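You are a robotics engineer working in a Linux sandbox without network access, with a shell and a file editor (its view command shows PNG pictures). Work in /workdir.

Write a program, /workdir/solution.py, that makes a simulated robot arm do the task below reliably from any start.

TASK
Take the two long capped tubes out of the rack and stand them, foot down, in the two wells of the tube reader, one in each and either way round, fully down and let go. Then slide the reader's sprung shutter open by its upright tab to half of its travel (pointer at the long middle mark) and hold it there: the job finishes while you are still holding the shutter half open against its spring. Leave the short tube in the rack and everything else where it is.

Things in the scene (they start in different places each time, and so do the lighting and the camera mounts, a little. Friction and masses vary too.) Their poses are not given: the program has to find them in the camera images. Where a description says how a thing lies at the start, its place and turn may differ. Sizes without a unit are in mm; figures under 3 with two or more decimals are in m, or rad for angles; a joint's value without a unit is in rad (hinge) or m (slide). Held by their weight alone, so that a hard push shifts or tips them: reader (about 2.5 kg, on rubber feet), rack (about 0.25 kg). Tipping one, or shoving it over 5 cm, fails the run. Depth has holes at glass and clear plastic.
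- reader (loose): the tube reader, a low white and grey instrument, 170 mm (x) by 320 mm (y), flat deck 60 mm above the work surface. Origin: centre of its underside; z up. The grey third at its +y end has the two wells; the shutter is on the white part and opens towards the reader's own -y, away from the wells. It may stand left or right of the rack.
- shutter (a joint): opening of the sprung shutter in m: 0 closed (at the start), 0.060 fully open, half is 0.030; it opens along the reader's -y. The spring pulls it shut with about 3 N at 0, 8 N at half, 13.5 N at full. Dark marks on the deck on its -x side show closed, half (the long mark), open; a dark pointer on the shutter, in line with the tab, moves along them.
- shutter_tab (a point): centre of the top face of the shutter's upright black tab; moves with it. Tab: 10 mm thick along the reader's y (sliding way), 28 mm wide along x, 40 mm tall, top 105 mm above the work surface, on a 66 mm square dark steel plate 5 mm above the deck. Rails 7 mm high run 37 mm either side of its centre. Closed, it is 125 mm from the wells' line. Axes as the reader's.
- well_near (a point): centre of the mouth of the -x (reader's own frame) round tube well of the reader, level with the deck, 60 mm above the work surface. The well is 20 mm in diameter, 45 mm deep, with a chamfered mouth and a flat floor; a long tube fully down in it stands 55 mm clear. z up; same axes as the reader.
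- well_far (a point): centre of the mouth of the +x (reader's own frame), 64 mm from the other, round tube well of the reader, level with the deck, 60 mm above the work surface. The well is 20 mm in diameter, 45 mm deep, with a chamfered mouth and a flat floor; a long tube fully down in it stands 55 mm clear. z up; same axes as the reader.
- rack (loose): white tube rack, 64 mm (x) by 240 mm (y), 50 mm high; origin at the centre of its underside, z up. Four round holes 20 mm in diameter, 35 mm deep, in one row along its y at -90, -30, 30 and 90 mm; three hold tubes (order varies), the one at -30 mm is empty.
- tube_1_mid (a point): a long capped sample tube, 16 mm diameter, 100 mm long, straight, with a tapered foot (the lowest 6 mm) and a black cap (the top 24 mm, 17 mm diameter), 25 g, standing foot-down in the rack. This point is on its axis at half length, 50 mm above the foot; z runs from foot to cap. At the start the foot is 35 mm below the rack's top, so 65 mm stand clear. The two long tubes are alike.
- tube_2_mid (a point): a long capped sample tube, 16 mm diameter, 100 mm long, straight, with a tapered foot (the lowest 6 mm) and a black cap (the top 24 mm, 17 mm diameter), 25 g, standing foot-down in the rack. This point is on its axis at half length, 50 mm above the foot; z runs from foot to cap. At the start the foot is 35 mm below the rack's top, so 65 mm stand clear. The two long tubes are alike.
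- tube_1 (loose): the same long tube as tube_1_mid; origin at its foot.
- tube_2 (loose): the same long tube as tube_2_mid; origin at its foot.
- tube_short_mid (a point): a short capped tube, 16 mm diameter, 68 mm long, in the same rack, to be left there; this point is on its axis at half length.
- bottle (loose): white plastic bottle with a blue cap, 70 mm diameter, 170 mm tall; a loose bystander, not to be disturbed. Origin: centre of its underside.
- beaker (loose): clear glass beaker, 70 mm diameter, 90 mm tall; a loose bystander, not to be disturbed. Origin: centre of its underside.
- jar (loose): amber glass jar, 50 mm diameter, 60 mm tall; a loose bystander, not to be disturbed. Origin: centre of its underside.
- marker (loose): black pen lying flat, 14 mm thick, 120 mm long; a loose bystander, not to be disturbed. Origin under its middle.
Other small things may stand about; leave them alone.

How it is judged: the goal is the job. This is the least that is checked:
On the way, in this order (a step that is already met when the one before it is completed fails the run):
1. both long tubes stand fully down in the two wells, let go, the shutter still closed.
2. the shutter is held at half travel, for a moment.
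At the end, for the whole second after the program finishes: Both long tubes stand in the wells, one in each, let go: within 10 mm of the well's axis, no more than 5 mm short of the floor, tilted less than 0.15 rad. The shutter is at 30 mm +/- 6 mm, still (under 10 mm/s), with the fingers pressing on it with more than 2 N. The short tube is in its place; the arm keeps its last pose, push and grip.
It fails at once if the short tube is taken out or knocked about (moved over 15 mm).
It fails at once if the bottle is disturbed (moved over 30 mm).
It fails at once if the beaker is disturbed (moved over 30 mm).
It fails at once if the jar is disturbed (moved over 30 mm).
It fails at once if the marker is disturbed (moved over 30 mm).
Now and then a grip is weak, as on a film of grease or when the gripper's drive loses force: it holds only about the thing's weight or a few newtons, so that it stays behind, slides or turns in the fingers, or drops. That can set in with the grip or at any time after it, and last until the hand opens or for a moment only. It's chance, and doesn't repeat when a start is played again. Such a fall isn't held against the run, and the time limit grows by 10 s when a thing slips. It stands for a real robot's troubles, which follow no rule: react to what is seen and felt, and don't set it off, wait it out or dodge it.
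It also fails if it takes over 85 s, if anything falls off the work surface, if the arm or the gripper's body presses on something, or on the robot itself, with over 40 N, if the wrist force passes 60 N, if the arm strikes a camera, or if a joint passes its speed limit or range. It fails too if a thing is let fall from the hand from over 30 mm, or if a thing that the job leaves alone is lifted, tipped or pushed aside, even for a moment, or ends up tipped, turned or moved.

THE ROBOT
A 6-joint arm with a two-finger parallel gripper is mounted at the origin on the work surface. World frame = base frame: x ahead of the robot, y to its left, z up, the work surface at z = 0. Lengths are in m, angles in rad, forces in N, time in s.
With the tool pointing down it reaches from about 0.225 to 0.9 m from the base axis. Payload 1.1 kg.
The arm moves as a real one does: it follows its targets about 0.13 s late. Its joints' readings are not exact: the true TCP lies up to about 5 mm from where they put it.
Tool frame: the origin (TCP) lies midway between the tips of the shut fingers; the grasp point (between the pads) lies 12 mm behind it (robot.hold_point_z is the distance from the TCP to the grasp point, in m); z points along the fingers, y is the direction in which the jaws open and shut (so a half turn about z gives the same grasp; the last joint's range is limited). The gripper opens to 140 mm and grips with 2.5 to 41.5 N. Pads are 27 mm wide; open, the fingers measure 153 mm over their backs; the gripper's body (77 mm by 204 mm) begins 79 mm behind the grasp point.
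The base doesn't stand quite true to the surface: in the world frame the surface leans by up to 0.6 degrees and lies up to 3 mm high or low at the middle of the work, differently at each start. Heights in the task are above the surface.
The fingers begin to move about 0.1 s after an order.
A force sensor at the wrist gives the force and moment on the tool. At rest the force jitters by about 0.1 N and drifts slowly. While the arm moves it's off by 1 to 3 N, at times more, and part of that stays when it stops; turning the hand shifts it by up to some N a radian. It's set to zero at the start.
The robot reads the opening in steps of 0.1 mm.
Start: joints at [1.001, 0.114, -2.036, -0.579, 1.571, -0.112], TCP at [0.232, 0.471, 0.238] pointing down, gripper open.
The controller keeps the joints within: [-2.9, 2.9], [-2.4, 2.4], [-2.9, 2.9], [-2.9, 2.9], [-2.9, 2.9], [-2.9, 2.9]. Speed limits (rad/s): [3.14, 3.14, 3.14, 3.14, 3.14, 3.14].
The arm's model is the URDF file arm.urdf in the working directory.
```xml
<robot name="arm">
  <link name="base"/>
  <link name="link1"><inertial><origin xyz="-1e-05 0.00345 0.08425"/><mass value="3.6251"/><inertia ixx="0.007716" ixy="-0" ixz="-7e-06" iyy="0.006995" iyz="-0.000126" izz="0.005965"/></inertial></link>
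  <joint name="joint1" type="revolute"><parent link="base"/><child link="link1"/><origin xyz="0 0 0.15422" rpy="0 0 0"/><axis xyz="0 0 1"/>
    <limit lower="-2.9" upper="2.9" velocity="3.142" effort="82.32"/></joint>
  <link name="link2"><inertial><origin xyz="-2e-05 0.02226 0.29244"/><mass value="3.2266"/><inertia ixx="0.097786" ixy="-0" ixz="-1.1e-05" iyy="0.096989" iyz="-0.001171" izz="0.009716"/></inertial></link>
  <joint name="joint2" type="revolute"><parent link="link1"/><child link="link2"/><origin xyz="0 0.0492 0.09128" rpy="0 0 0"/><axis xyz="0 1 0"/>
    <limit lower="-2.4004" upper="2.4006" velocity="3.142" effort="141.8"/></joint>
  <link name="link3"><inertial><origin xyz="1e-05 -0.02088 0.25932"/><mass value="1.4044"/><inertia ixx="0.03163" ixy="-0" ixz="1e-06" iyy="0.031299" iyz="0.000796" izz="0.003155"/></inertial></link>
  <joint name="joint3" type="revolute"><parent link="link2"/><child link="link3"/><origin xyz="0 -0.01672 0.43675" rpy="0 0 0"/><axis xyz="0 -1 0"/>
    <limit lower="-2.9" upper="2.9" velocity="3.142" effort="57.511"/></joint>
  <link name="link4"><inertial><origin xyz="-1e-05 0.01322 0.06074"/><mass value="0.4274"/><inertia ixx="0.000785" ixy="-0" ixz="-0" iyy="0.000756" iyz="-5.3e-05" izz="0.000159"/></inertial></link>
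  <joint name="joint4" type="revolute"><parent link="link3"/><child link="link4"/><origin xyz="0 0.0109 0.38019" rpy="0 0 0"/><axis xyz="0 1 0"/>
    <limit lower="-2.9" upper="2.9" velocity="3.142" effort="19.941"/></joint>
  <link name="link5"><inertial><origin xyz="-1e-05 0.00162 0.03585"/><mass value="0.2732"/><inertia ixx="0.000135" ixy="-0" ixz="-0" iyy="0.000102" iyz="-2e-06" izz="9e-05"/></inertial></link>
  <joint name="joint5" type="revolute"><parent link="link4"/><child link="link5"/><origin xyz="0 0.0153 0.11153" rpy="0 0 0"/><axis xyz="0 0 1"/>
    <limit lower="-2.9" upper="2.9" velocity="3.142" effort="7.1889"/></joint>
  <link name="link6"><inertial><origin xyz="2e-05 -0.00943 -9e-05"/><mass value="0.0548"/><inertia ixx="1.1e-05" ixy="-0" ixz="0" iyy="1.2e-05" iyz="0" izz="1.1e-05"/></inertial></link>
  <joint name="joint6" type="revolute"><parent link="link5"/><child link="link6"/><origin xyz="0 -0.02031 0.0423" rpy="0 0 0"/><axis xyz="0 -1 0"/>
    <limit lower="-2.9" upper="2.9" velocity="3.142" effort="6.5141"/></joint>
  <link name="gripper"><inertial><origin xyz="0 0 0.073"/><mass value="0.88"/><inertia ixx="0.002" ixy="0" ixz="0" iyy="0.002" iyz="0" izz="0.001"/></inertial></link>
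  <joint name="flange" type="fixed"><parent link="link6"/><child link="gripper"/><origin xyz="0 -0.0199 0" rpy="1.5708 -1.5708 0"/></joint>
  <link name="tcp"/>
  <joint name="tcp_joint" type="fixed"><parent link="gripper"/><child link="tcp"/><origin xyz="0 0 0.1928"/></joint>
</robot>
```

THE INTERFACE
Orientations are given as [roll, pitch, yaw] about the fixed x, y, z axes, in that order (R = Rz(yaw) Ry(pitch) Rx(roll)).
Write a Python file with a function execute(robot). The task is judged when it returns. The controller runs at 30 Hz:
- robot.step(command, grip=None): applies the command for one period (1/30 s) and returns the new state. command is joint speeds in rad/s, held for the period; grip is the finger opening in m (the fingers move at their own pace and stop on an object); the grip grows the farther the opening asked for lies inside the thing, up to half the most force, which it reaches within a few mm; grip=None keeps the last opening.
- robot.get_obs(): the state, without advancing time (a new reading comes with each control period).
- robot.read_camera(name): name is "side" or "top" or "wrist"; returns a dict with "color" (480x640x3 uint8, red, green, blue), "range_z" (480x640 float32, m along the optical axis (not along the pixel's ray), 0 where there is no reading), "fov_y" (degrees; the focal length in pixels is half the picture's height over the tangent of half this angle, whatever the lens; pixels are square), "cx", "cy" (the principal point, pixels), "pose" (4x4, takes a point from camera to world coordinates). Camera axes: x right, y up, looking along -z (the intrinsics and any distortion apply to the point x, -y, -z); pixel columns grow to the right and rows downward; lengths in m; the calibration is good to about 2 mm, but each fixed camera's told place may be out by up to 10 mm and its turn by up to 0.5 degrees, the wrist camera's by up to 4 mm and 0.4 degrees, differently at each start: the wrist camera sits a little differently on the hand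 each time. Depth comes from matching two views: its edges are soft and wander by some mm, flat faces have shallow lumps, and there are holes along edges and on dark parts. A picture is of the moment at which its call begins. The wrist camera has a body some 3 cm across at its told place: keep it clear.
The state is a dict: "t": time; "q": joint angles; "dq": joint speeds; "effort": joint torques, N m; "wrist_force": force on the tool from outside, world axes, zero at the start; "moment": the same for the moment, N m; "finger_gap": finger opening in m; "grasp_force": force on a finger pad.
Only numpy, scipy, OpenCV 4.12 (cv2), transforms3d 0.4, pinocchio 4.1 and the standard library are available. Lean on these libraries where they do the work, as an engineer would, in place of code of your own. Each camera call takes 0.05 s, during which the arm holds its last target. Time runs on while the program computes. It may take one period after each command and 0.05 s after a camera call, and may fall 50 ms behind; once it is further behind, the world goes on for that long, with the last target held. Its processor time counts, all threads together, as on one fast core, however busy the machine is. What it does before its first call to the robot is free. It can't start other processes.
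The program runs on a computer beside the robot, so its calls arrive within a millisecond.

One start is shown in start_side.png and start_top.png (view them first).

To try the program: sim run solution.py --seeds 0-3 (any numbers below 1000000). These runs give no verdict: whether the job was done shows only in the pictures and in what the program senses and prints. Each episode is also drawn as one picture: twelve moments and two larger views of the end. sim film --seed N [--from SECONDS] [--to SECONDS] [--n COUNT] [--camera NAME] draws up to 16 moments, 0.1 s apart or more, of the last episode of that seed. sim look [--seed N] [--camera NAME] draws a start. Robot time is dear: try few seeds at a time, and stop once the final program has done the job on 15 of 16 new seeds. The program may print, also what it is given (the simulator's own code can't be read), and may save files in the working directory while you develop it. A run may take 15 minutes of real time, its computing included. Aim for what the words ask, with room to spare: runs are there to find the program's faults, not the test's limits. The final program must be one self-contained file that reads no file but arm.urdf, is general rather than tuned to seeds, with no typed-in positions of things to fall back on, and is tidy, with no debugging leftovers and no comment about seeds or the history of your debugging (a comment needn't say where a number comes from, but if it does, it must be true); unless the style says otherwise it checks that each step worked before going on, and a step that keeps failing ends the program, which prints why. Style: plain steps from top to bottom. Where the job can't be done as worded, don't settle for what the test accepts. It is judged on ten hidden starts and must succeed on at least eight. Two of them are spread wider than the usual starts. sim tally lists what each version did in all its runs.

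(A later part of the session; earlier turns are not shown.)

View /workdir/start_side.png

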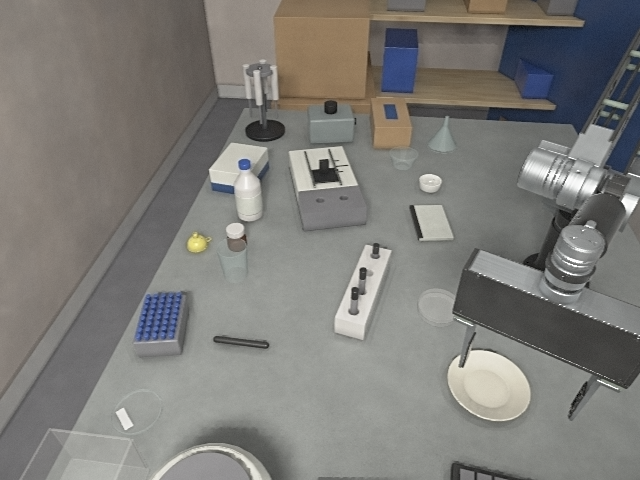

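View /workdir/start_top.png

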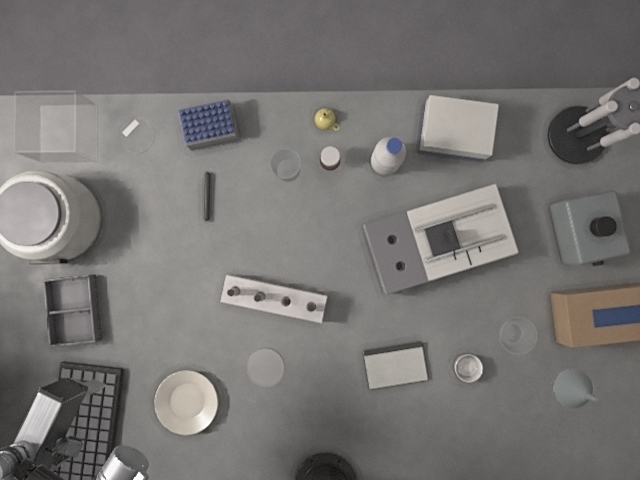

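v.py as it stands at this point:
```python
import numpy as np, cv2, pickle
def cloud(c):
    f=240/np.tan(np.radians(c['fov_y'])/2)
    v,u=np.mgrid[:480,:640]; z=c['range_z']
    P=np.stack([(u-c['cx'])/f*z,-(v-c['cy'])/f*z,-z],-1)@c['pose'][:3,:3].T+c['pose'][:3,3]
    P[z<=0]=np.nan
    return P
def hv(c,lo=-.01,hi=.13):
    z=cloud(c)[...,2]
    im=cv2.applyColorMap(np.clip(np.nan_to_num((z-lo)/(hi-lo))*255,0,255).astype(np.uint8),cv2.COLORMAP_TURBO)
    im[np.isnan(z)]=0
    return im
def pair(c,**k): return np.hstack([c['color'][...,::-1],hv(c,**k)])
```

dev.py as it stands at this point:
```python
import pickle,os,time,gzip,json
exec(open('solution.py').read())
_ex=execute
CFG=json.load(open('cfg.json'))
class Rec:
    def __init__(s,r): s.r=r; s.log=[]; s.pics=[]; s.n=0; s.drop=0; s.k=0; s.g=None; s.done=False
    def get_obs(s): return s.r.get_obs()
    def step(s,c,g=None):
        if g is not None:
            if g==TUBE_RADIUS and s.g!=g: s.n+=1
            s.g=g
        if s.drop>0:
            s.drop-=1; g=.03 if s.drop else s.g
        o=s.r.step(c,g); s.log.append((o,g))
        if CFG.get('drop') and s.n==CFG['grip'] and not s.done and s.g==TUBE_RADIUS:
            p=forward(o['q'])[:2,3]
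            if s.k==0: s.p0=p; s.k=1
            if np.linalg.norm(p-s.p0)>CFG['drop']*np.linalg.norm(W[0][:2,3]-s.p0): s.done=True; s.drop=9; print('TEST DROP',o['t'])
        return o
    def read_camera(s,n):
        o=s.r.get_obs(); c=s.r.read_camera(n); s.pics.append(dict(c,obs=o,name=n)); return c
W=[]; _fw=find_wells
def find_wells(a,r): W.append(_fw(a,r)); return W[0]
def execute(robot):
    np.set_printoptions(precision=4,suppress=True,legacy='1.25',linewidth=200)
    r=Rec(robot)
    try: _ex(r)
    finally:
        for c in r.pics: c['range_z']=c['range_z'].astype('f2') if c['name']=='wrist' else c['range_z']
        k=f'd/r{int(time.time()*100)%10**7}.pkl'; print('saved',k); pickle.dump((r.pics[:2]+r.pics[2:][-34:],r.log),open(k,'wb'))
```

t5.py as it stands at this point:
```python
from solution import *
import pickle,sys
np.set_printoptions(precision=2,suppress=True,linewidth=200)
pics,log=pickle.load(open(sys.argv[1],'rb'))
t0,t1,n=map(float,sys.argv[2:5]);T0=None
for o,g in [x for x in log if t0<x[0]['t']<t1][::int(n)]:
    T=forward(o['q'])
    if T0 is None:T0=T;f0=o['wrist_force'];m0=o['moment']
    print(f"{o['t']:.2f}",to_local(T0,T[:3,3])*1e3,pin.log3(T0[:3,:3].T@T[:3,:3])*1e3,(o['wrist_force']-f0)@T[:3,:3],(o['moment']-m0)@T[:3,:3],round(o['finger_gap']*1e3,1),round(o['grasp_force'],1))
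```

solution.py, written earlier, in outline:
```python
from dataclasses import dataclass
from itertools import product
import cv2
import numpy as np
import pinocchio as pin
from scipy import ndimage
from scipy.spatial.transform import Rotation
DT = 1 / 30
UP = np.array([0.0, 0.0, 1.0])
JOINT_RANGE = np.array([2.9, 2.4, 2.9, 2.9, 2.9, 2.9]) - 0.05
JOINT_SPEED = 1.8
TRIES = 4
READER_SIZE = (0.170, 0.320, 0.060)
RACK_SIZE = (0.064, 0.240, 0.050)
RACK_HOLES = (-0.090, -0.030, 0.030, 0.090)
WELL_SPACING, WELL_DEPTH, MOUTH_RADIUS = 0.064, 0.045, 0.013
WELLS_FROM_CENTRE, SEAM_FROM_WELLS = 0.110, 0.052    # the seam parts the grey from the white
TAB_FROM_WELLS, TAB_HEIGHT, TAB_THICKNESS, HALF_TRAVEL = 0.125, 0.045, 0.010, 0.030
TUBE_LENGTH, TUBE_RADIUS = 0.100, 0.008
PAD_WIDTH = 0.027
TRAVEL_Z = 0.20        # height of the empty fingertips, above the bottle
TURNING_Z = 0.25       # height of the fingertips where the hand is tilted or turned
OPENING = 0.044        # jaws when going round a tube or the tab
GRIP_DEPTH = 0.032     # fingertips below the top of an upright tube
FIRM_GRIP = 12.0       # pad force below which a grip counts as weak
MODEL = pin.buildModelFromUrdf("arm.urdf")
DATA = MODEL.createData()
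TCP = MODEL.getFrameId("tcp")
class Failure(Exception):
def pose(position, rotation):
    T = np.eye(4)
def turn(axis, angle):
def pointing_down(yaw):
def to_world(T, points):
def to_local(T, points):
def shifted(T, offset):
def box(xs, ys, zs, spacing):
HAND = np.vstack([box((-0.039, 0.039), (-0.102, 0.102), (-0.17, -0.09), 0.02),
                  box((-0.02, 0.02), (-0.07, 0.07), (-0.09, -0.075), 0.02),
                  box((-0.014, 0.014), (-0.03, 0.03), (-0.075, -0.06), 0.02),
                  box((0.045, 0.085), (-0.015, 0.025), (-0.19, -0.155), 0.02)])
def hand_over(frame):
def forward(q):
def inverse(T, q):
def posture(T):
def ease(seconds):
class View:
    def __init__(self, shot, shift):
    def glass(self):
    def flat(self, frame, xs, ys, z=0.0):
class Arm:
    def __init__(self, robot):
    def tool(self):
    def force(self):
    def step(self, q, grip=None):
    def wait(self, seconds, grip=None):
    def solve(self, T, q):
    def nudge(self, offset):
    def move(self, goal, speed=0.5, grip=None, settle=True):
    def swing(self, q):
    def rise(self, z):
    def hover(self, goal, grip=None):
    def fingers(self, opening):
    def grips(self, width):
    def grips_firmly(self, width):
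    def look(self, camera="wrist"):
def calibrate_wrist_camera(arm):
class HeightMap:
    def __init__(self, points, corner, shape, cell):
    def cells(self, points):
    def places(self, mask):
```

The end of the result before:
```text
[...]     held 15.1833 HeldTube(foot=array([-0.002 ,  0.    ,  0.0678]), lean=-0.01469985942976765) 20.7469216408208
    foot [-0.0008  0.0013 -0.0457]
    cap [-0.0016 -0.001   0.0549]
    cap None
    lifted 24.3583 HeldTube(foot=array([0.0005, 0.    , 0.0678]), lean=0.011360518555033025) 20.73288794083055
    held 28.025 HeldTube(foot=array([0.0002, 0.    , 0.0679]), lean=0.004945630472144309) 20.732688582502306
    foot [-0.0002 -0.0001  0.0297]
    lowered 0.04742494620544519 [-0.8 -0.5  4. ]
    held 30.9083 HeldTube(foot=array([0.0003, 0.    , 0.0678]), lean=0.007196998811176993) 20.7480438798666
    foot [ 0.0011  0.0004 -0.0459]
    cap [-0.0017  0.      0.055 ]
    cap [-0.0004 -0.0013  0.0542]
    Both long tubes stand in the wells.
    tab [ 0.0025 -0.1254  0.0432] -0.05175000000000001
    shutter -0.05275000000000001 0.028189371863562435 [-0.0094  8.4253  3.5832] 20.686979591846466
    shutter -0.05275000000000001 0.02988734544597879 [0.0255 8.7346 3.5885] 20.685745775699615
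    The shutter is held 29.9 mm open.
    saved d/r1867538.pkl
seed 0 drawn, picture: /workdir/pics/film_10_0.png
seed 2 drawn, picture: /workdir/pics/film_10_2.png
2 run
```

```bash
cd /workdir; python -c "
from v import *
ims=[]
for f in ['r1867361','r1867538']:
    p,log=pickle.load(open(f'd/{f}.pkl','rb'))
    ims.append(np.hstack([p[i]['color'][...,::-1] for i in(-3,-1)]))
cv2.imwrite('m.png',np.vstack(ims))"; echo '{"drop":0.5,"grip":1}' > cfg.json; sim run dev.py --seeds 4-6
```

View /workdir/m.png

```text
seed 4: ran (62.54 s, 0.81 s of it while the program computed)
  peaks (forces smoothed over 0.04 s; joint_speed as a share of its limit): {'wrist_N': 9.28, 'joint_speed': 0.57}
  printed:
    cal [-0.0007  0.0006  0.    ] shift [ 0.0066 -0.0024  0.0049] [0.6175 0.1375 0.06  ] [ 0.5241 -0.2799  0.0549]
    lifted 10.575 HeldTube(foot=array([-0.0003,  0.    ,  0.0682]), lean=0.0032920524750072143) 20.749928578734398
    TEST DROP 12.275
    held 13.7417 None 0.0
    The tube has slipped out of the fingers.
    cap None
    cap None
    lifted 21.9917 HeldTube(foot=array([0.0006, 0.    , 0.0683]), lean=0.01636748368475164) 20.749444202519953
    held 25.3917 HeldTube(foot=array([-0.0001,  0.    ,  0.0683]), lean=0.006055082208447457) 20.749377622269094
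    foot [0.0001 0.     0.0295]
    lowered 0.048626571669759096 [-0.9 -0.6  4.5]
    held 28.375 HeldTube(foot=array([-0.0003,  0.    ,  0.0682]), lean=0.004017866357570683) 20.754730826010928
    foot [ 0.0013  0.0008 -0.0465]
    cap [-0.001  -0.0004  0.0544]
    cap None
    lying [0.6259 0.2246 0.0743] [0.3424 0.9395 0.004 ] 0.09588575388221146 [106.0, 55.0]
    grasp 0.8726646259971648 0 0.014 0.034 0.041518408308793095 [ 0.4412  0.8542 -1.2654 -0.0146  1.1041  2.4914]
    closed [-0.0281  0.0864 -0.2021] 0.01566 [ 0.0002 -0.0006 -0.0006]
    heading (0.024799261075524128, 4.974188368183839)
    held 47.2083 HeldTube(foot=array([0.0579, 0.    , 0.0536]), lean=0.866581822305976) 20.728939357213676
    foot [ 0.0002 -0.0003  0.0294]
    lowered 0.04902707892713013 [-1.  -0.5  3.8]
    held 50.225 HeldTube(foot=array([0.0579, 0.    , 0.0529]), lean=0.8736630687034352) 20.89612285606563
    foot [ 0.0016 -0.0004 -0.047 ]
    cap [-0.001   0.0004  0.0544]
    cap [ 0.0018 -0.0005  0.0543]
    Both long tubes stand in the wells.
    tab [ 0.0012 -0.1248  0.0442] -0.05250000000000001
    shutter -0.05350000000000001 0.02802223691953007 [-0.0494  8.5659  3.8398] 20.75679749250412
    shutter -0.05350000000000001 0.029845360742889182 [-0.0663  8.5487  3.7501] 20.757672786712646
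    The shutter is held 29.8 mm open.
    saved d/r1889983.pkl
seed 5: ran (39.89 s, 0.89 s of it while the program computed)
  peaks (forces smoothed over 0.04 s; joint_speed as a share of its limit): {'wrist_N': 8.89, 'joint_speed': 0.54}
  printed:
    cal [-0.0027 -0.0006  0.    ] shift [ 0.0032 -0.0042  0.0006] [ 0.4825 -0.2775  0.06  ] [0.5057 0.1383 0.0506]
    lifted 10.65 HeldTube(foot=array([0.0005, 0.    , 0.068 ]), lean=0.018406197192796243) 20.720998729375424
    TEST DROP 11.9833
    held 13.0833 None 0.0
    The tube has slipped out of the fingers.
    cap None
    cap None
    lifted 21.1 HeldTube(foot=array([-0.    ,  0.    ,  0.0678]), lean=0.013965332349563694) 20.71746697911294
    held 24.0667 HeldTube(foot=array([0.0001, 0.    , 0.0678]), lean=0.014700261826726875) 20.717445208210847
    foot [0.0007 0.0005 0.0298]
    lowered 0.005329619731277858 [-0.2  0.5  5. ]
    held 25.5833 HeldTube(foot=array([-0.0093,  0.    ,  0.0674]), lean=-0.09993293578555268) 20.744856717064977
    foot [-0.0065  0.0003 -0.0022]
    lowered 0.04742392344092384 [-0.2  0.2  4.3]
    held 28.5333 HeldTube(foot=array([-0.0068,  0.    ,  0.0676]), lean=-0.06609266953823585) 20.74382984661497
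    foot [ 0.004  -0.0008 -0.0459]
    cap [ 0.0004 -0.0013  0.0549]
    cap None
    Stopped: a long tube is missing and is not seen lying on the bench.
    saved d/r1883718.pkl
seed 6: ran (37.96 s, 0.84 s of it while the program computed)
  peaks (forces smoothed over 0.04 s; joint_speed as a share of its limit): {'wrist_N': 6.3, 'joint_speed': 0.56}
  printed:
    cal [ 0.0006 -0.0008  0.    ] shift [0.0085 0.0008 0.009 ] [0.6175 0.0975 0.06  ] [ 0.661  -0.2417  0.059 ]
    lifted 9.6417 HeldTube(foot=array([0.0006, 0.    , 0.0674]), lean=0.007978995069660044) 20.750062542501837
    TEST DROP 11.3083
    held 12.7083 None 0.0
    The tube has slipped out of the fingers.
    cap None
    cap None
    lifted 21.025 HeldTube(foot=array([-0.0007,  0.    ,  0.0678]), lean=-0.005573544938942182) 20.74986328370869
    held 24.525 HeldTube(foot=array([-0.0005,  0.    ,  0.0678]), lean=-0.000909843091131287) 20.75003021978773
    foot [-0.0002 -0.      0.0299]
    lowered 0.04782612697212039 [-0.6 -0.3  3.7]
    held 27.4417 HeldTube(foot=array([-0.0007,  0.    ,  0.0677]), lean=-0.005697231083983456) 20.74834179104073
    foot [ 0.0012  0.0004 -0.0456]
    cap [-0.0006 -0.0002  0.0549]
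    cap None
    Stopped: a long tube is missing and is not seen lying on the bench.
    saved d/r1882803.pkl
seed 4 drawn, picture: /workdir/pics/film_13_4.png
seed 5 drawn, picture: /workdir/pics/film_13_5.png
seed 6 drawn, picture: /workdir/pics/film_13_6.png
3 run
```

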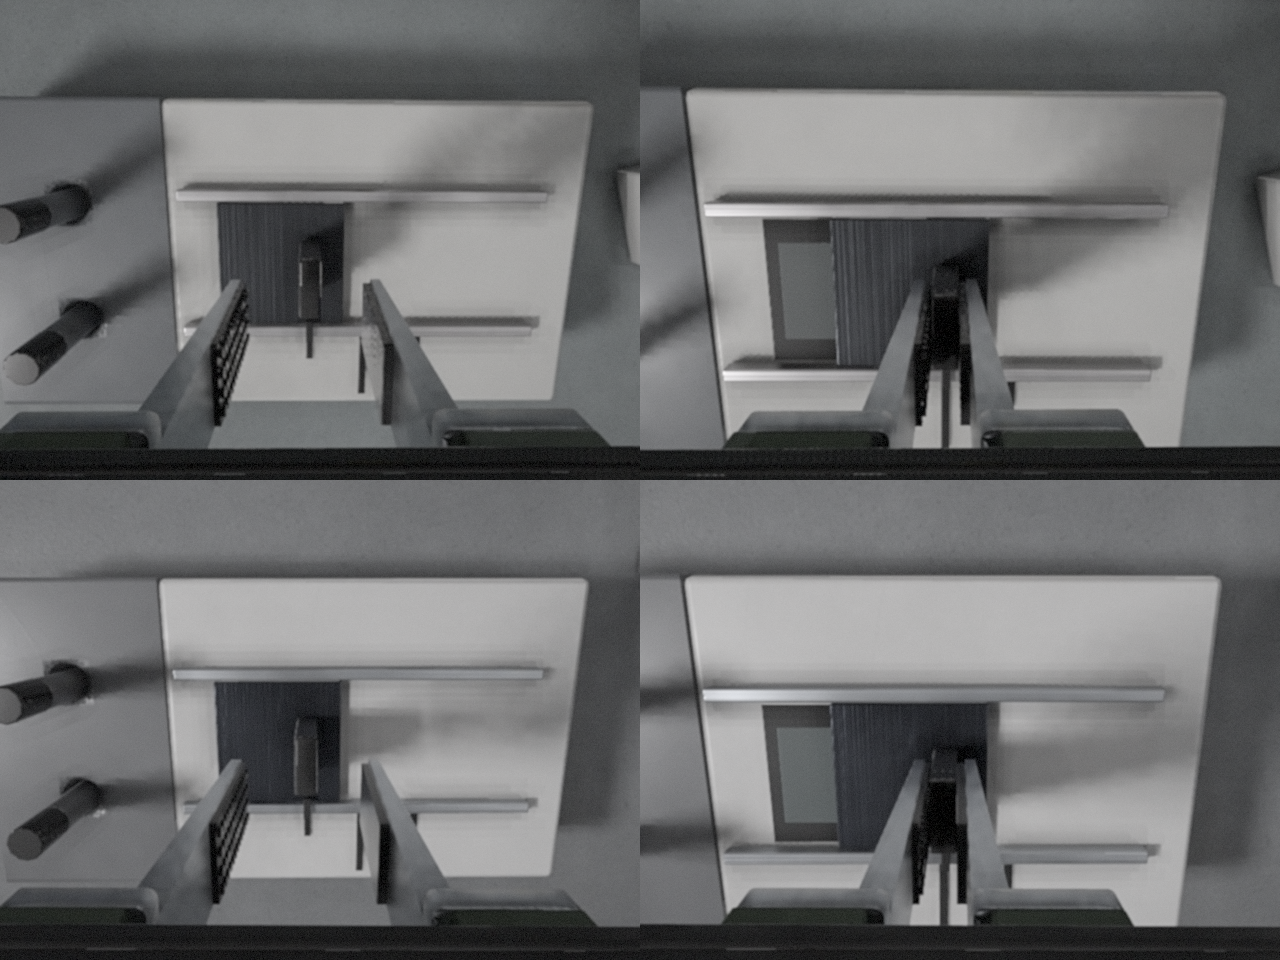

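```bash
cd /workdir; python -c "
from v import *
ims=[]
for f in ['r1883718','r1882803']:
    p,log=pickle.load(open(f'd/{f}.pkl','rb'))
    print([c['name'] for c in p])
    t=[c for c in p if c['name']=='top'][-1]
    ims.append(pair(t)); 
    if p[-1]['name']=='wrist': p[-1]['range_z']=p[-1]['range_z'].astype('f4'); ims.append(pair(p[-1]))
cv2.imwrite('m.png',np.vstack(ims))"; sim film --seed 5 --from 11.8 --to 13.3 --n 12
```

View /workdir/m.png

View /workdir/pics/film_13_4.png

```text
['top', 'wrist', 'wrist', 'wrist', 'wrist', 'wrist', 'wrist', 'wrist', 'wrist', 'wrist', 'wrist', 'wrist', 'wrist', 'wrist', 'wrist', 'wrist', 'wrist', 'top', 'wrist', 'wrist']
['top', 'wrist', 'wrist', 'wrist', 'wrist', 'wrist', 'wrist', 'wrist', 'wrist', 'wrist', 'wrist', 'wrist', 'wrist', 'wrist', 'wrist', 'wrist', 'top', 'wrist', 'wrist']
picture: /workdir/pics/part_0_5.png
```

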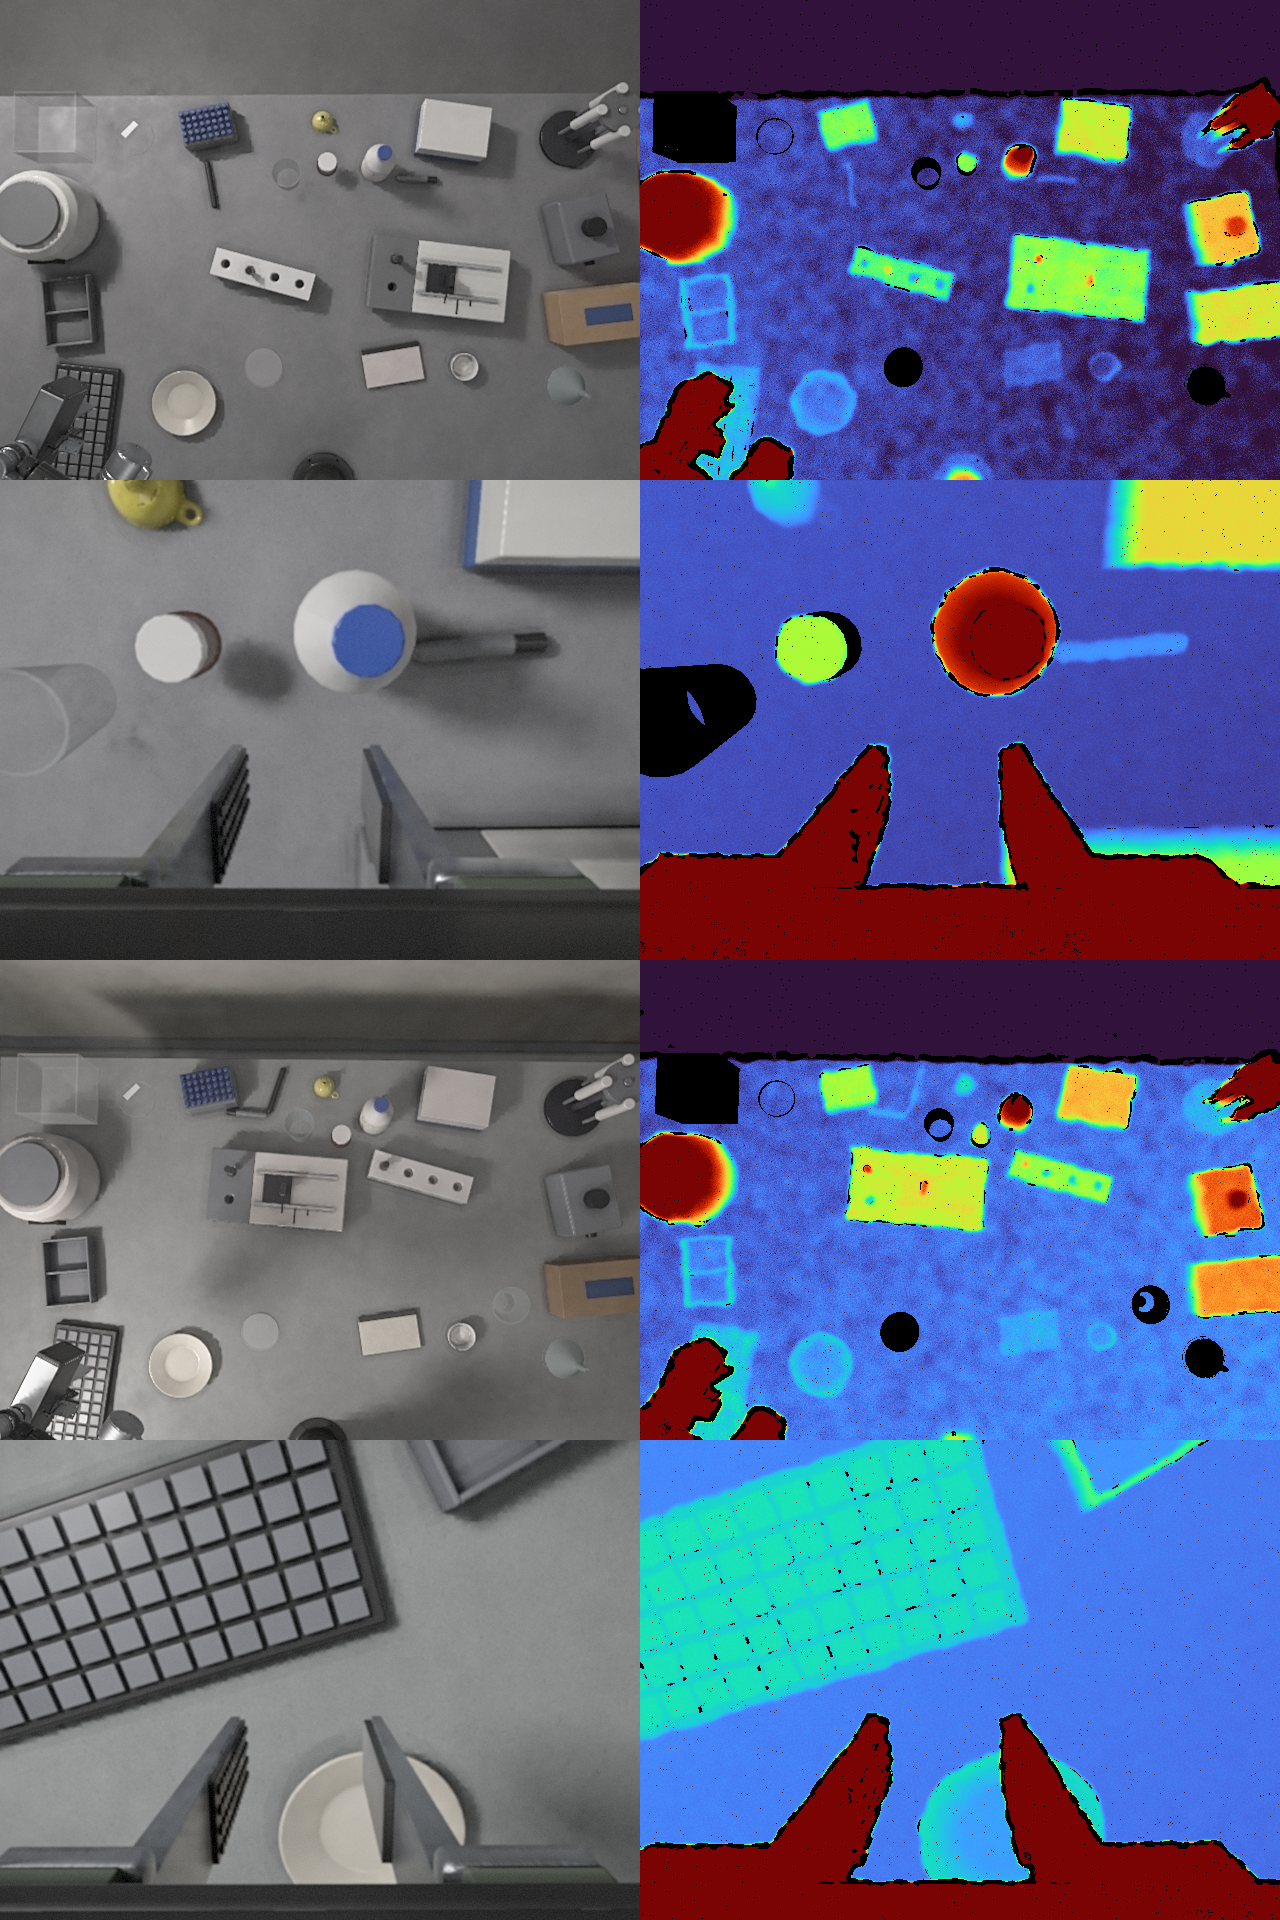

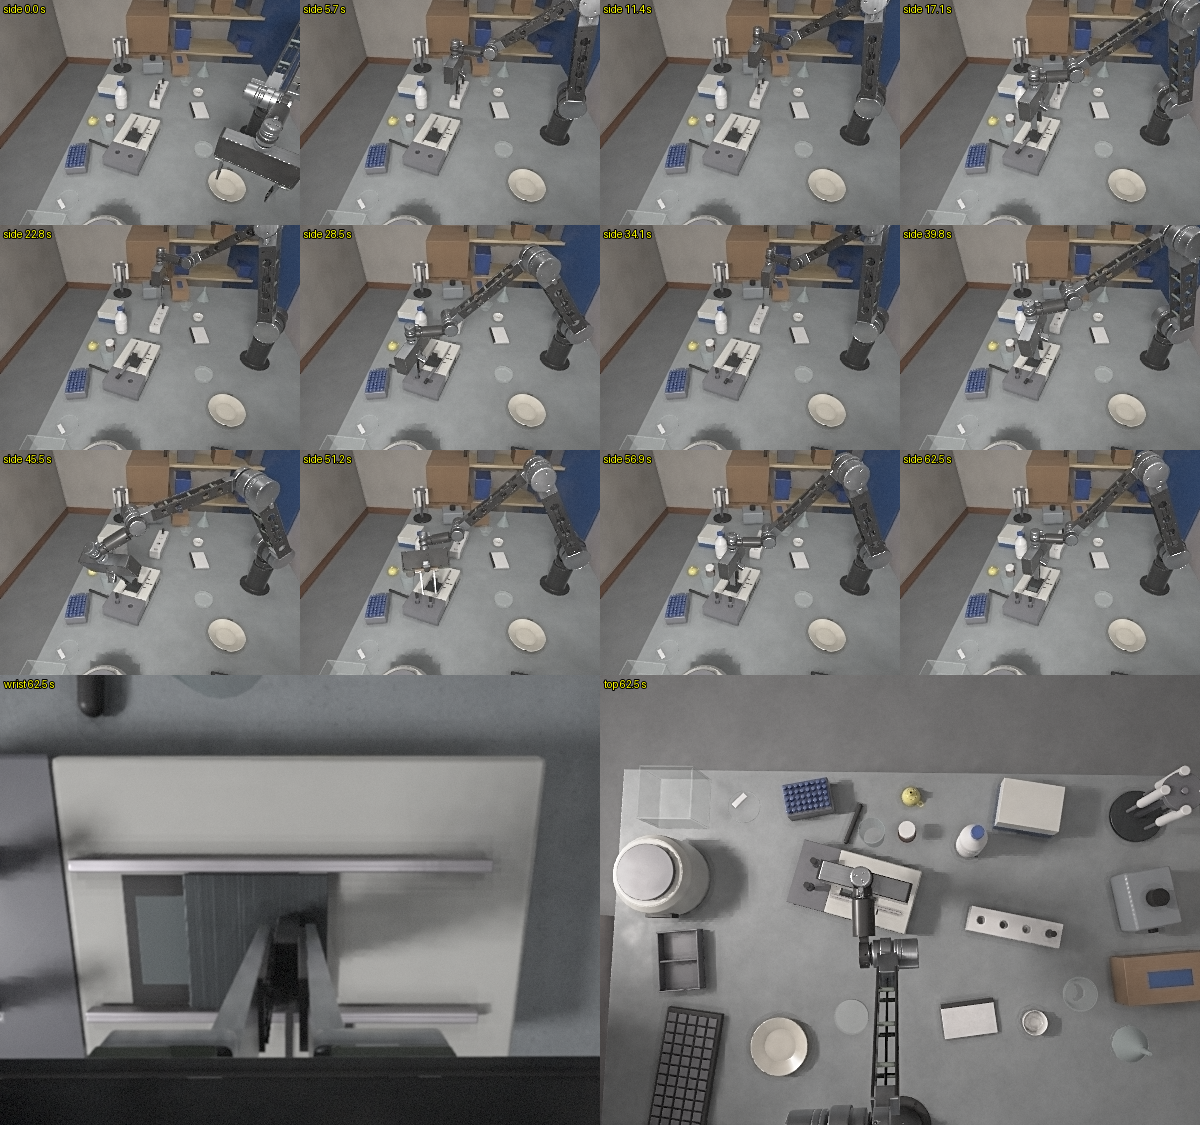

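```bash
cd /workdir; python t5.py d/r1883718.pkl 24 28.6 2; python -c "
from v import *
p,log=pickle.load(open('d/r1883718.pkl','rb'))
print([(i,c['obs']['t']) for i,c in enumerate(p)])
z=lambda i:cv2.resize(p[i]['color'][160:400,160:480,::-1],None,fx=2,fy=2)
cv2.imwrite('m.png',np.vstack([np.hstack([z(2),z(12)]),np.hstack([z(13),z(14)])]))"
```

View /workdir/m.png

```text
24.03 [0. 0. 0.] [ 0.  0. -0.] [0. 0. 0.] [0. 0. 0.] 16.0 20.7
24.15 [ 0.09  0.24 -0.31] [-0.31  0.78  0.34] [ 0.09  0.29 -0.08] [-0.01 -0.01  0.01] 16.0 20.7
24.22 [ 0.1   0.36 -0.35] [-0.38  0.97  0.53] [ 0.11  0.05 -0.2 ] [-0.02 -0.04 -0.  ] 16.0 20.7
24.28 [ 0.42  0.55 -0.41] [-0.91  2.48  0.66] [ 0.19 -0.06 -0.65] [-0.01 -0.02 -0.01] 16.0 20.7
24.35 [0.86 0.76 1.44] [-1.57  3.48  0.67] [ 0.1  -0.05 -0.9 ] [-0.01 -0.02 -0.01] 16.0 20.7
24.42 [0.79 0.85 6.42] [-1.46  1.16  0.64] [ 0.68  0.04 -0.62] [ 0.01 -0.    0.01] 16.0 20.7
24.48 [ 0.21  0.83 13.17] [-0.69 -3.72  0.63] [0.29 0.24 0.37] [-0.   -0.02  0.01] 16.0 20.7
24.55 [ 0.36  0.44 18.28] [ 1.49 -5.84  0.96] [-1.42 -3.19 -5.59] [ 0.94 -0.48  0.02] 16.0 20.8
24.62 [ 0.26 -0.26 21.04] [ 3.96 -7.68  0.83] [-1.26 -4.97 -5.32] [ 1.31 -0.48  0.02] 16.1 20.9
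24.68 [-0.54  0.76 22.35] [ -0.38 -10.66   0.95] [-0.83 -0.13 -1.1 ] [ 0.06 -0.36  0.01] 16.0 20.7
24.75 [-0.59  0.79 22.59] [ -0.54 -10.55   1.07] [-0.75 -0.23 -1.35] [ 0.02 -0.3   0.01] 16.0 20.7
24.82 [-0.39  0.82 22.47] [-0.72 -9.76  1.12] [ 0.65 -0.05 -0.33] [0.01 0.03 0.01] 15.9 20.7
24.88 [-0.4   0.82 22.47] [-0.72 -9.74  1.19] [ 0.62  0.05 -0.28] [-0.    0.01  0.01] 15.9 20.7
24.95 [-0.2   0.9  22.42] [-0.95 -9.03  1.22] [ 0.48 -0.17 -0.49] [0.   0.01 0.01] 15.9 20.7
25.02 [ 0.28  0.98 22.92] [-1.21 -7.47  1.27] [ 0.44 -0.06 -0.65] [-0.01 -0.02  0.  ] 15.9 20.7
25.08 [ 0.29  0.93 24.48] [-0.98 -7.61  1.26] [ 0.58  0.02 -0.19] [-0.    0.01  0.01] 15.9 20.7
25.15 [ 0.1   0.86 26.43] [-0.67 -8.32  1.28] [ 0.35  0.32 -0.09] [-0.01  0.   -0.01] 15.9 20.7
25.22 [-0.02  0.79 28.32] [-0.46 -8.79  1.3 ] [ 0.53  0.2  -0.21] [-0.02  0.    0.02] 15.9 20.7
25.28 [-0.04  0.78 30.05] [-0.36 -8.87  1.33] [ 0.29  0.15 -0.11] [ 0.   -0.02  0.  ] 15.9 20.7
25.35 [ 0.18  0.81 31.52] [-0.41 -8.2   1.32] [ 0.32 -0.4  -3.15] [ 0.06 -0.04  0.02] 15.9 20.7
25.42 [ 1.36  0.99 31.98] [-0.91 -4.5   1.3 ] [ 0.03 -0.83 -6.97] [ 0.2  -0.12  0.02] 15.9 20.7
25.48 [ 2.22  1.16 32.34] [-1.27 -1.88  1.33] [ 0.47 -1.05 -9.39] [ 0.29 -0.12  0.01] 15.9 20.7
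25.55 [ 2.51  1.19 32.46] [-1.42 -0.93  1.31] [ 0.1  -1.12 -9.36] [ 0.32 -0.18  0.03] 15.9 20.7
25.67 [ 2.57  1.21 32.45] [-1.47 -0.7   1.29] [ 0.16 -1.25 -9.05] [ 0.32 -0.2   0.02] 15.9 20.7
25.73 [ 2.57  1.21 32.45] [-1.48 -0.67  1.27] [ 0.12 -1.12 -9.12] [ 0.33 -0.2   0.03] 15.9 20.7
25.80 [ 2.16  1.13 32.27] [-1.24 -1.81  1.33] [ 0.43 -0.52 -5.33] [ 0.22 -0.11  0.02] 15.9 20.7
25.87 [ 0.46  0.68 31.16] [ 0.18 -7.2   1.3 ] [ 0.25 -0.19  0.49] [ 0.   -0.04 -0.01] 15.9 20.7
25.93 [ 0.42  0.67 27.7 ] [ 0.02 -6.71  1.3 ] [-0.19 -0.15 -0.08] [ 0.02 -0.01  0.01] 15.9 20.7
26.00 [ 1.69  0.93 24.23] [-1.09 -0.97  1.37] [ 0.31  0.2  -0.44] [-0.03 -0.   -0.  ] 15.9 20.7
26.07 [ 3.71  0.59 21.93] [-1.16 21.13  0.58] [ 0.77  0.22 -0.78] [-0.01  0.03 -0.03] 15.9 20.7
26.13 [ 4.18  0.34 21.12] [-1.52 60.89  0.16] [ 0.13 -0.34 -1.17] [ 0.   -0.04  0.  ] 15.9 20.7
26.20 [ 1.89 -0.17 22.32] [-0.63 86.68  0.47] [-0.97 -0.23 -0.32] [ 0.01 -0.16 -0.  ] 15.9 20.7
26.27 [ 0.62 -0.47 23.14] [ 0.35 96.09  0.53] [-0.7  -0.18  0.18] [ 0.02 -0.16  0.01] 15.9 20.7
26.33 [ 1.25 -0.29 22.59] [  0.19 101.65   0.36] [ 0.04 -0.05 -0.25] [-0.01 -0.12 -0.01] 15.9 20.7
26.40 [ 1.84 -0.03 22.03] [ -0.18 104.56   0.33] [ 0.03  0.02 -0.47] [ 0.01 -0.09  0.01] 15.9 20.7
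26.47 [ 2.02  0.12 21.8 ] [ -0.28 105.59   0.36] [ 0.01 -0.1  -0.18] [-0.   -0.12 -0.  ] 15.9 20.7
26.53 [ 2.22  0.29 21.6 ] [ -0.59 106.86   0.49] [-0.02 -0.14 -0.28] [ 0.01 -0.12  0.02] 15.9 20.7
26.60 [ 2.44  0.47 21.92] [ -1.1  108.62   0.59] [ 0.02 -0.12 -0.47] [ 0.01 -0.13 -0.01] 15.9 20.7
26.67 [ 2.3   0.51 23.48] [ -1.04 108.47   0.66] [ 0.05 -0.31 -0.62] [ 0.   -0.14  0.  ] 15.9 20.7
26.73 [ 2.01  0.5  25.61] [ -0.73 107.43   0.81] [-0.13 -0.   -0.35] [ 0.   -0.14 -0.01] 15.9 20.7
26.80 [ 1.81  0.5  27.7 ] [ -0.5  106.63   0.89] [-0.51  0.14 -0.14] [ 0.01 -0.13 -0.01] 15.9 20.7
26.87 [ 1.74  0.5  29.6 ] [ -0.38 106.26   0.92] [ 0.1  -0.25 -0.17] [ 0.01 -0.13  0.01] 15.9 20.7
26.93 [ 1.72  0.52 31.38] [ -0.33 106.09   0.98] [-0.07 -0.07 -0.58] [ 0.02 -0.13 -0.01] 15.9 20.7
27.00 [ 1.74  0.53 33.08] [ -0.32 106.07   0.97] [ 0.09 -0.01 -0.33] [ 0.01 -0.12 -0.01] 15.9 20.7
27.07 [ 1.73  0.53 34.78] [ -0.29 106.02   0.97] [ 0.3   0.29 -0.04] [ 0.   -0.12 -0.  ] 15.9 20.7
27.13 [ 1.79  0.53 36.48] [ -0.36 106.22   0.94] [ 0.29  0.11 -0.56] [ 0.   -0.1  -0.01] 15.9 20.7
27.20 [ 1.89  0.57 38.57] [ -0.47 106.63   0.94] [-0.2  -0.11 -0.74] [ 0.   -0.12 -0.  ] 15.9 20.7
27.27 [ 1.98  0.59 41.49] [ -0.57 106.95   0.93] [-0.38 -0.29 -0.47] [-0.   -0.15 -0.01] 15.9 20.7
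27.33 [ 1.93  0.56 45.32] [ -0.46 106.64   0.92] [-0.01 -0.4  -0.35] [ 0.01 -0.12  0.  ] 15.9 20.7
27.40 [ 1.79  0.52 49.56] [ -0.28 105.96   0.95] [-0.09  0.03  0.05] [-0.   -0.13 -0.01] 15.9 20.7
27.47 [ 1.73  0.5  53.75] [ -0.17 105.57   0.97] [ 0.26 -0.14 -0.2 ] [ 0.01 -0.11 -0.  ] 15.9 20.7
27.53 [ 1.75  0.48 57.78] [ -0.15 105.53   0.92] [-0.1  -0.25 -0.3 ] [ 0.01 -0.13 -0.  ] 15.9 20.7
27.60 [ 1.78  0.5  61.74] [ -0.16 105.57   0.96] [-0.22  0.25 -0.41] [-0.   -0.13 -0.  ] 15.9 20.7
27.67 [ 1.7   0.48 65.42] [ -0.04 105.14   0.97] [-0.17  0.22 -0.51] [-0.01 -0.14  0.  ] 15.9 20.7
27.73 [ 1.58  0.43 68.17] [  0.13 104.6    0.95] [-0.07  0.26 -0.17] [-0.01 -0.11 -0.01] 15.9 20.7
27.80 [ 1.63  0.43 69.7 ] [  0.07 104.82   0.92] [-0.19 -0.03 -0.16] [ 0.   -0.11 -0.02] 15.9 20.7
27.87 [ 1.82  0.49 70.44] [ -0.16 105.57   0.93] [-0.22  0.01 -0.05] [ 0.01 -0.12 -0.01] 15.9 20.7
27.93 [ 2.02  0.56 70.96] [ -0.37 106.31   0.92] [-0.09 -0.2  -0.24] [ 0.01 -0.13  0.  ] 15.9 20.7
28.00 [ 2.07  0.56 71.63] [ -0.45 106.58   0.94] [ 0.03  0.02 -0.45] [ 0.01 -0.14  0.01] 15.9 20.7
28.07 [ 2.06  0.57 72.41] [ -0.47 106.6    0.93] [-0.44  0.17 -0.59] [ 0.01 -0.13 -0.01] 15.9 20.7
28.13 [ 2.03  0.55 73.29] [ -0.42 106.45   0.95] [-0.18  0.07 -0.44] [ 0.   -0.14 -0.01] 15.9 20.7
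28.20 [ 2.01  0.55 74.15] [ -0.39 106.35   0.92] [-0.07 -0.08 -0.24] [ 0.01 -0.13 -0.  ] 15.9 20.7
28.27 [ 1.99  0.53 75.02] [ -0.35 106.22   0.93] [-0.04 -0.27 -0.25] [ 0.   -0.14  0.01] 15.9 20.7
28.33 [ 2.35  0.6  75.46] [ -0.53 107.59   0.91] [ 0.18 -0.24 -4.42] [ 0.08 -0.15  0.  ] 15.9 20.7
28.40 [ 2.92  0.7  75.51] [ -0.95 109.72   0.84] [ 0.12 -0.53 -7.23] [ 0.16 -0.23 -0.01] 15.9 20.7
28.47 [ 3.17  0.74 75.54] [ -1.09 110.76   0.84] [-0.4  -0.64 -8.28] [ 0.21 -0.26 -0.  ] 15.9 20.7
28.53 [ 3.22  0.75 75.54] [ -1.13 110.96   0.83] [-0.49 -0.52 -8.19] [ 0.21 -0.28 -0.01] 15.9 20.7
[(0, 0.0), (1, 1.6833), (2, 4.9667), (3, 6.8833), (4, 8.3667), (5, 10.65), (6, 10.7), (7, 15.3833), (8, 17.3333), (9, 18.8167), (10, 21.1), (11, 21.15), (12, 24.0667), (13, 25.5833), (14, 28.5333), (15, 31.35), (16, 33.3), (17, 34.5167), (18, 35.325), (19, 38.5417)]
```

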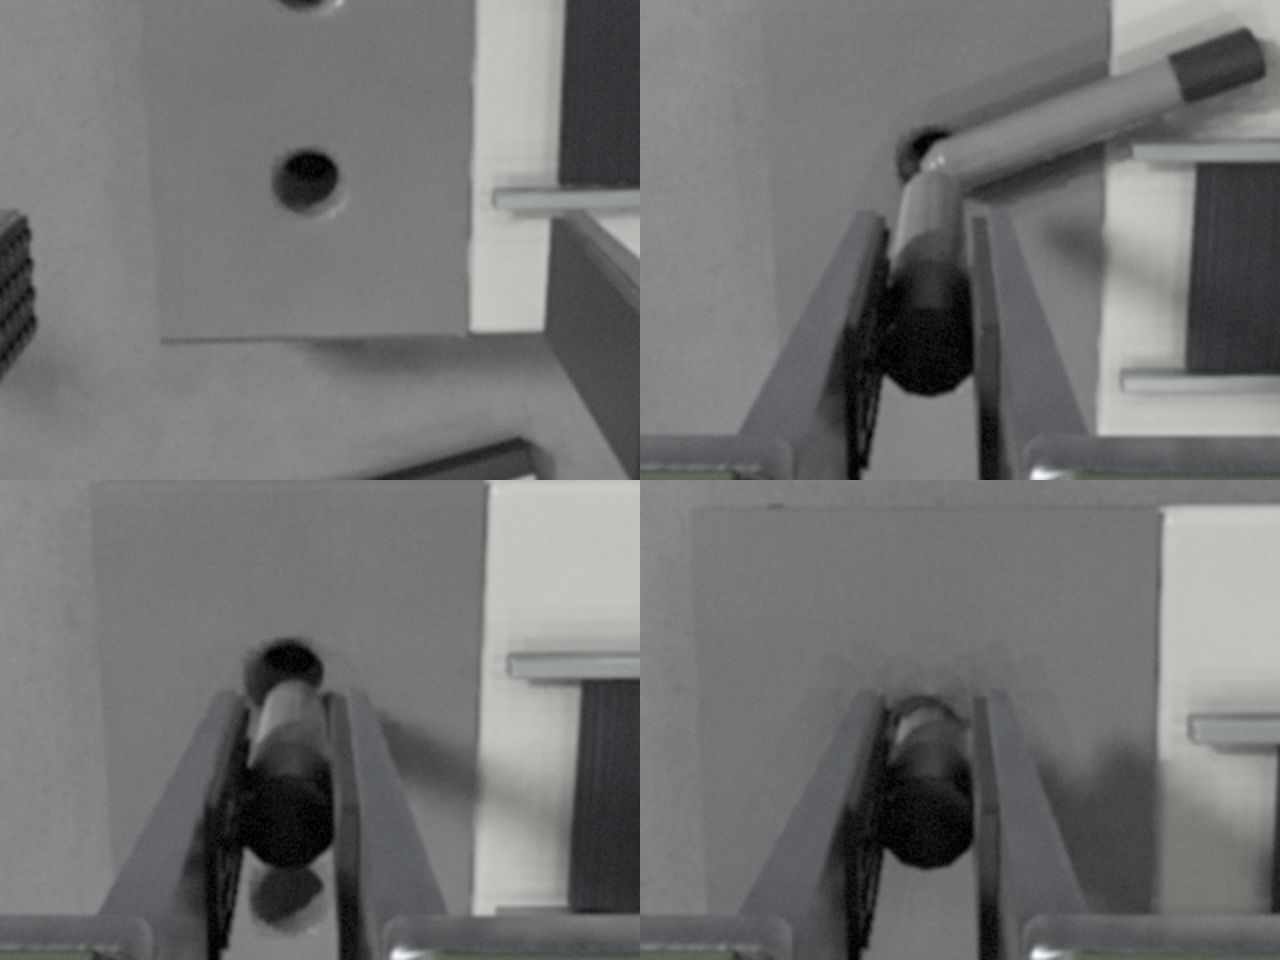

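```bash
cd /workdir; cat > t8.py <<'E'
from solution import *
import pickle
ims=[]
for f in ['r1889983','r1883718','r1882803']:
    p,log=pickle.load(open(f'd/{f}.pkl','rb'))
    a,b=[View(c,0) for c in p if c['name']=='top']; A,B=Bench(a),Bench(b)
    g=ndimage.uniform_filter(B.heights,2)-ndimage.uniform_filter(A.heights,2)
    g=cv2.resize(np.clip(g[::-1,::-1]/.016*127+128,0,255).astype('u1'),(672,480),interpolation=0)
    d=np.log(cv2.GaussianBlur(b.grey,(0,0),1)+10)-np.log(cv2.GaussianBlur(a.grey,(0,0),1)+10)
    ims.append(np.hstack([g,np.clip(d/.3*127+128,0,255).astype('u1')]))
cv2.imwrite('m.png',np.vstack(ims))
E
python t8.py
```

View /workdir/m.png

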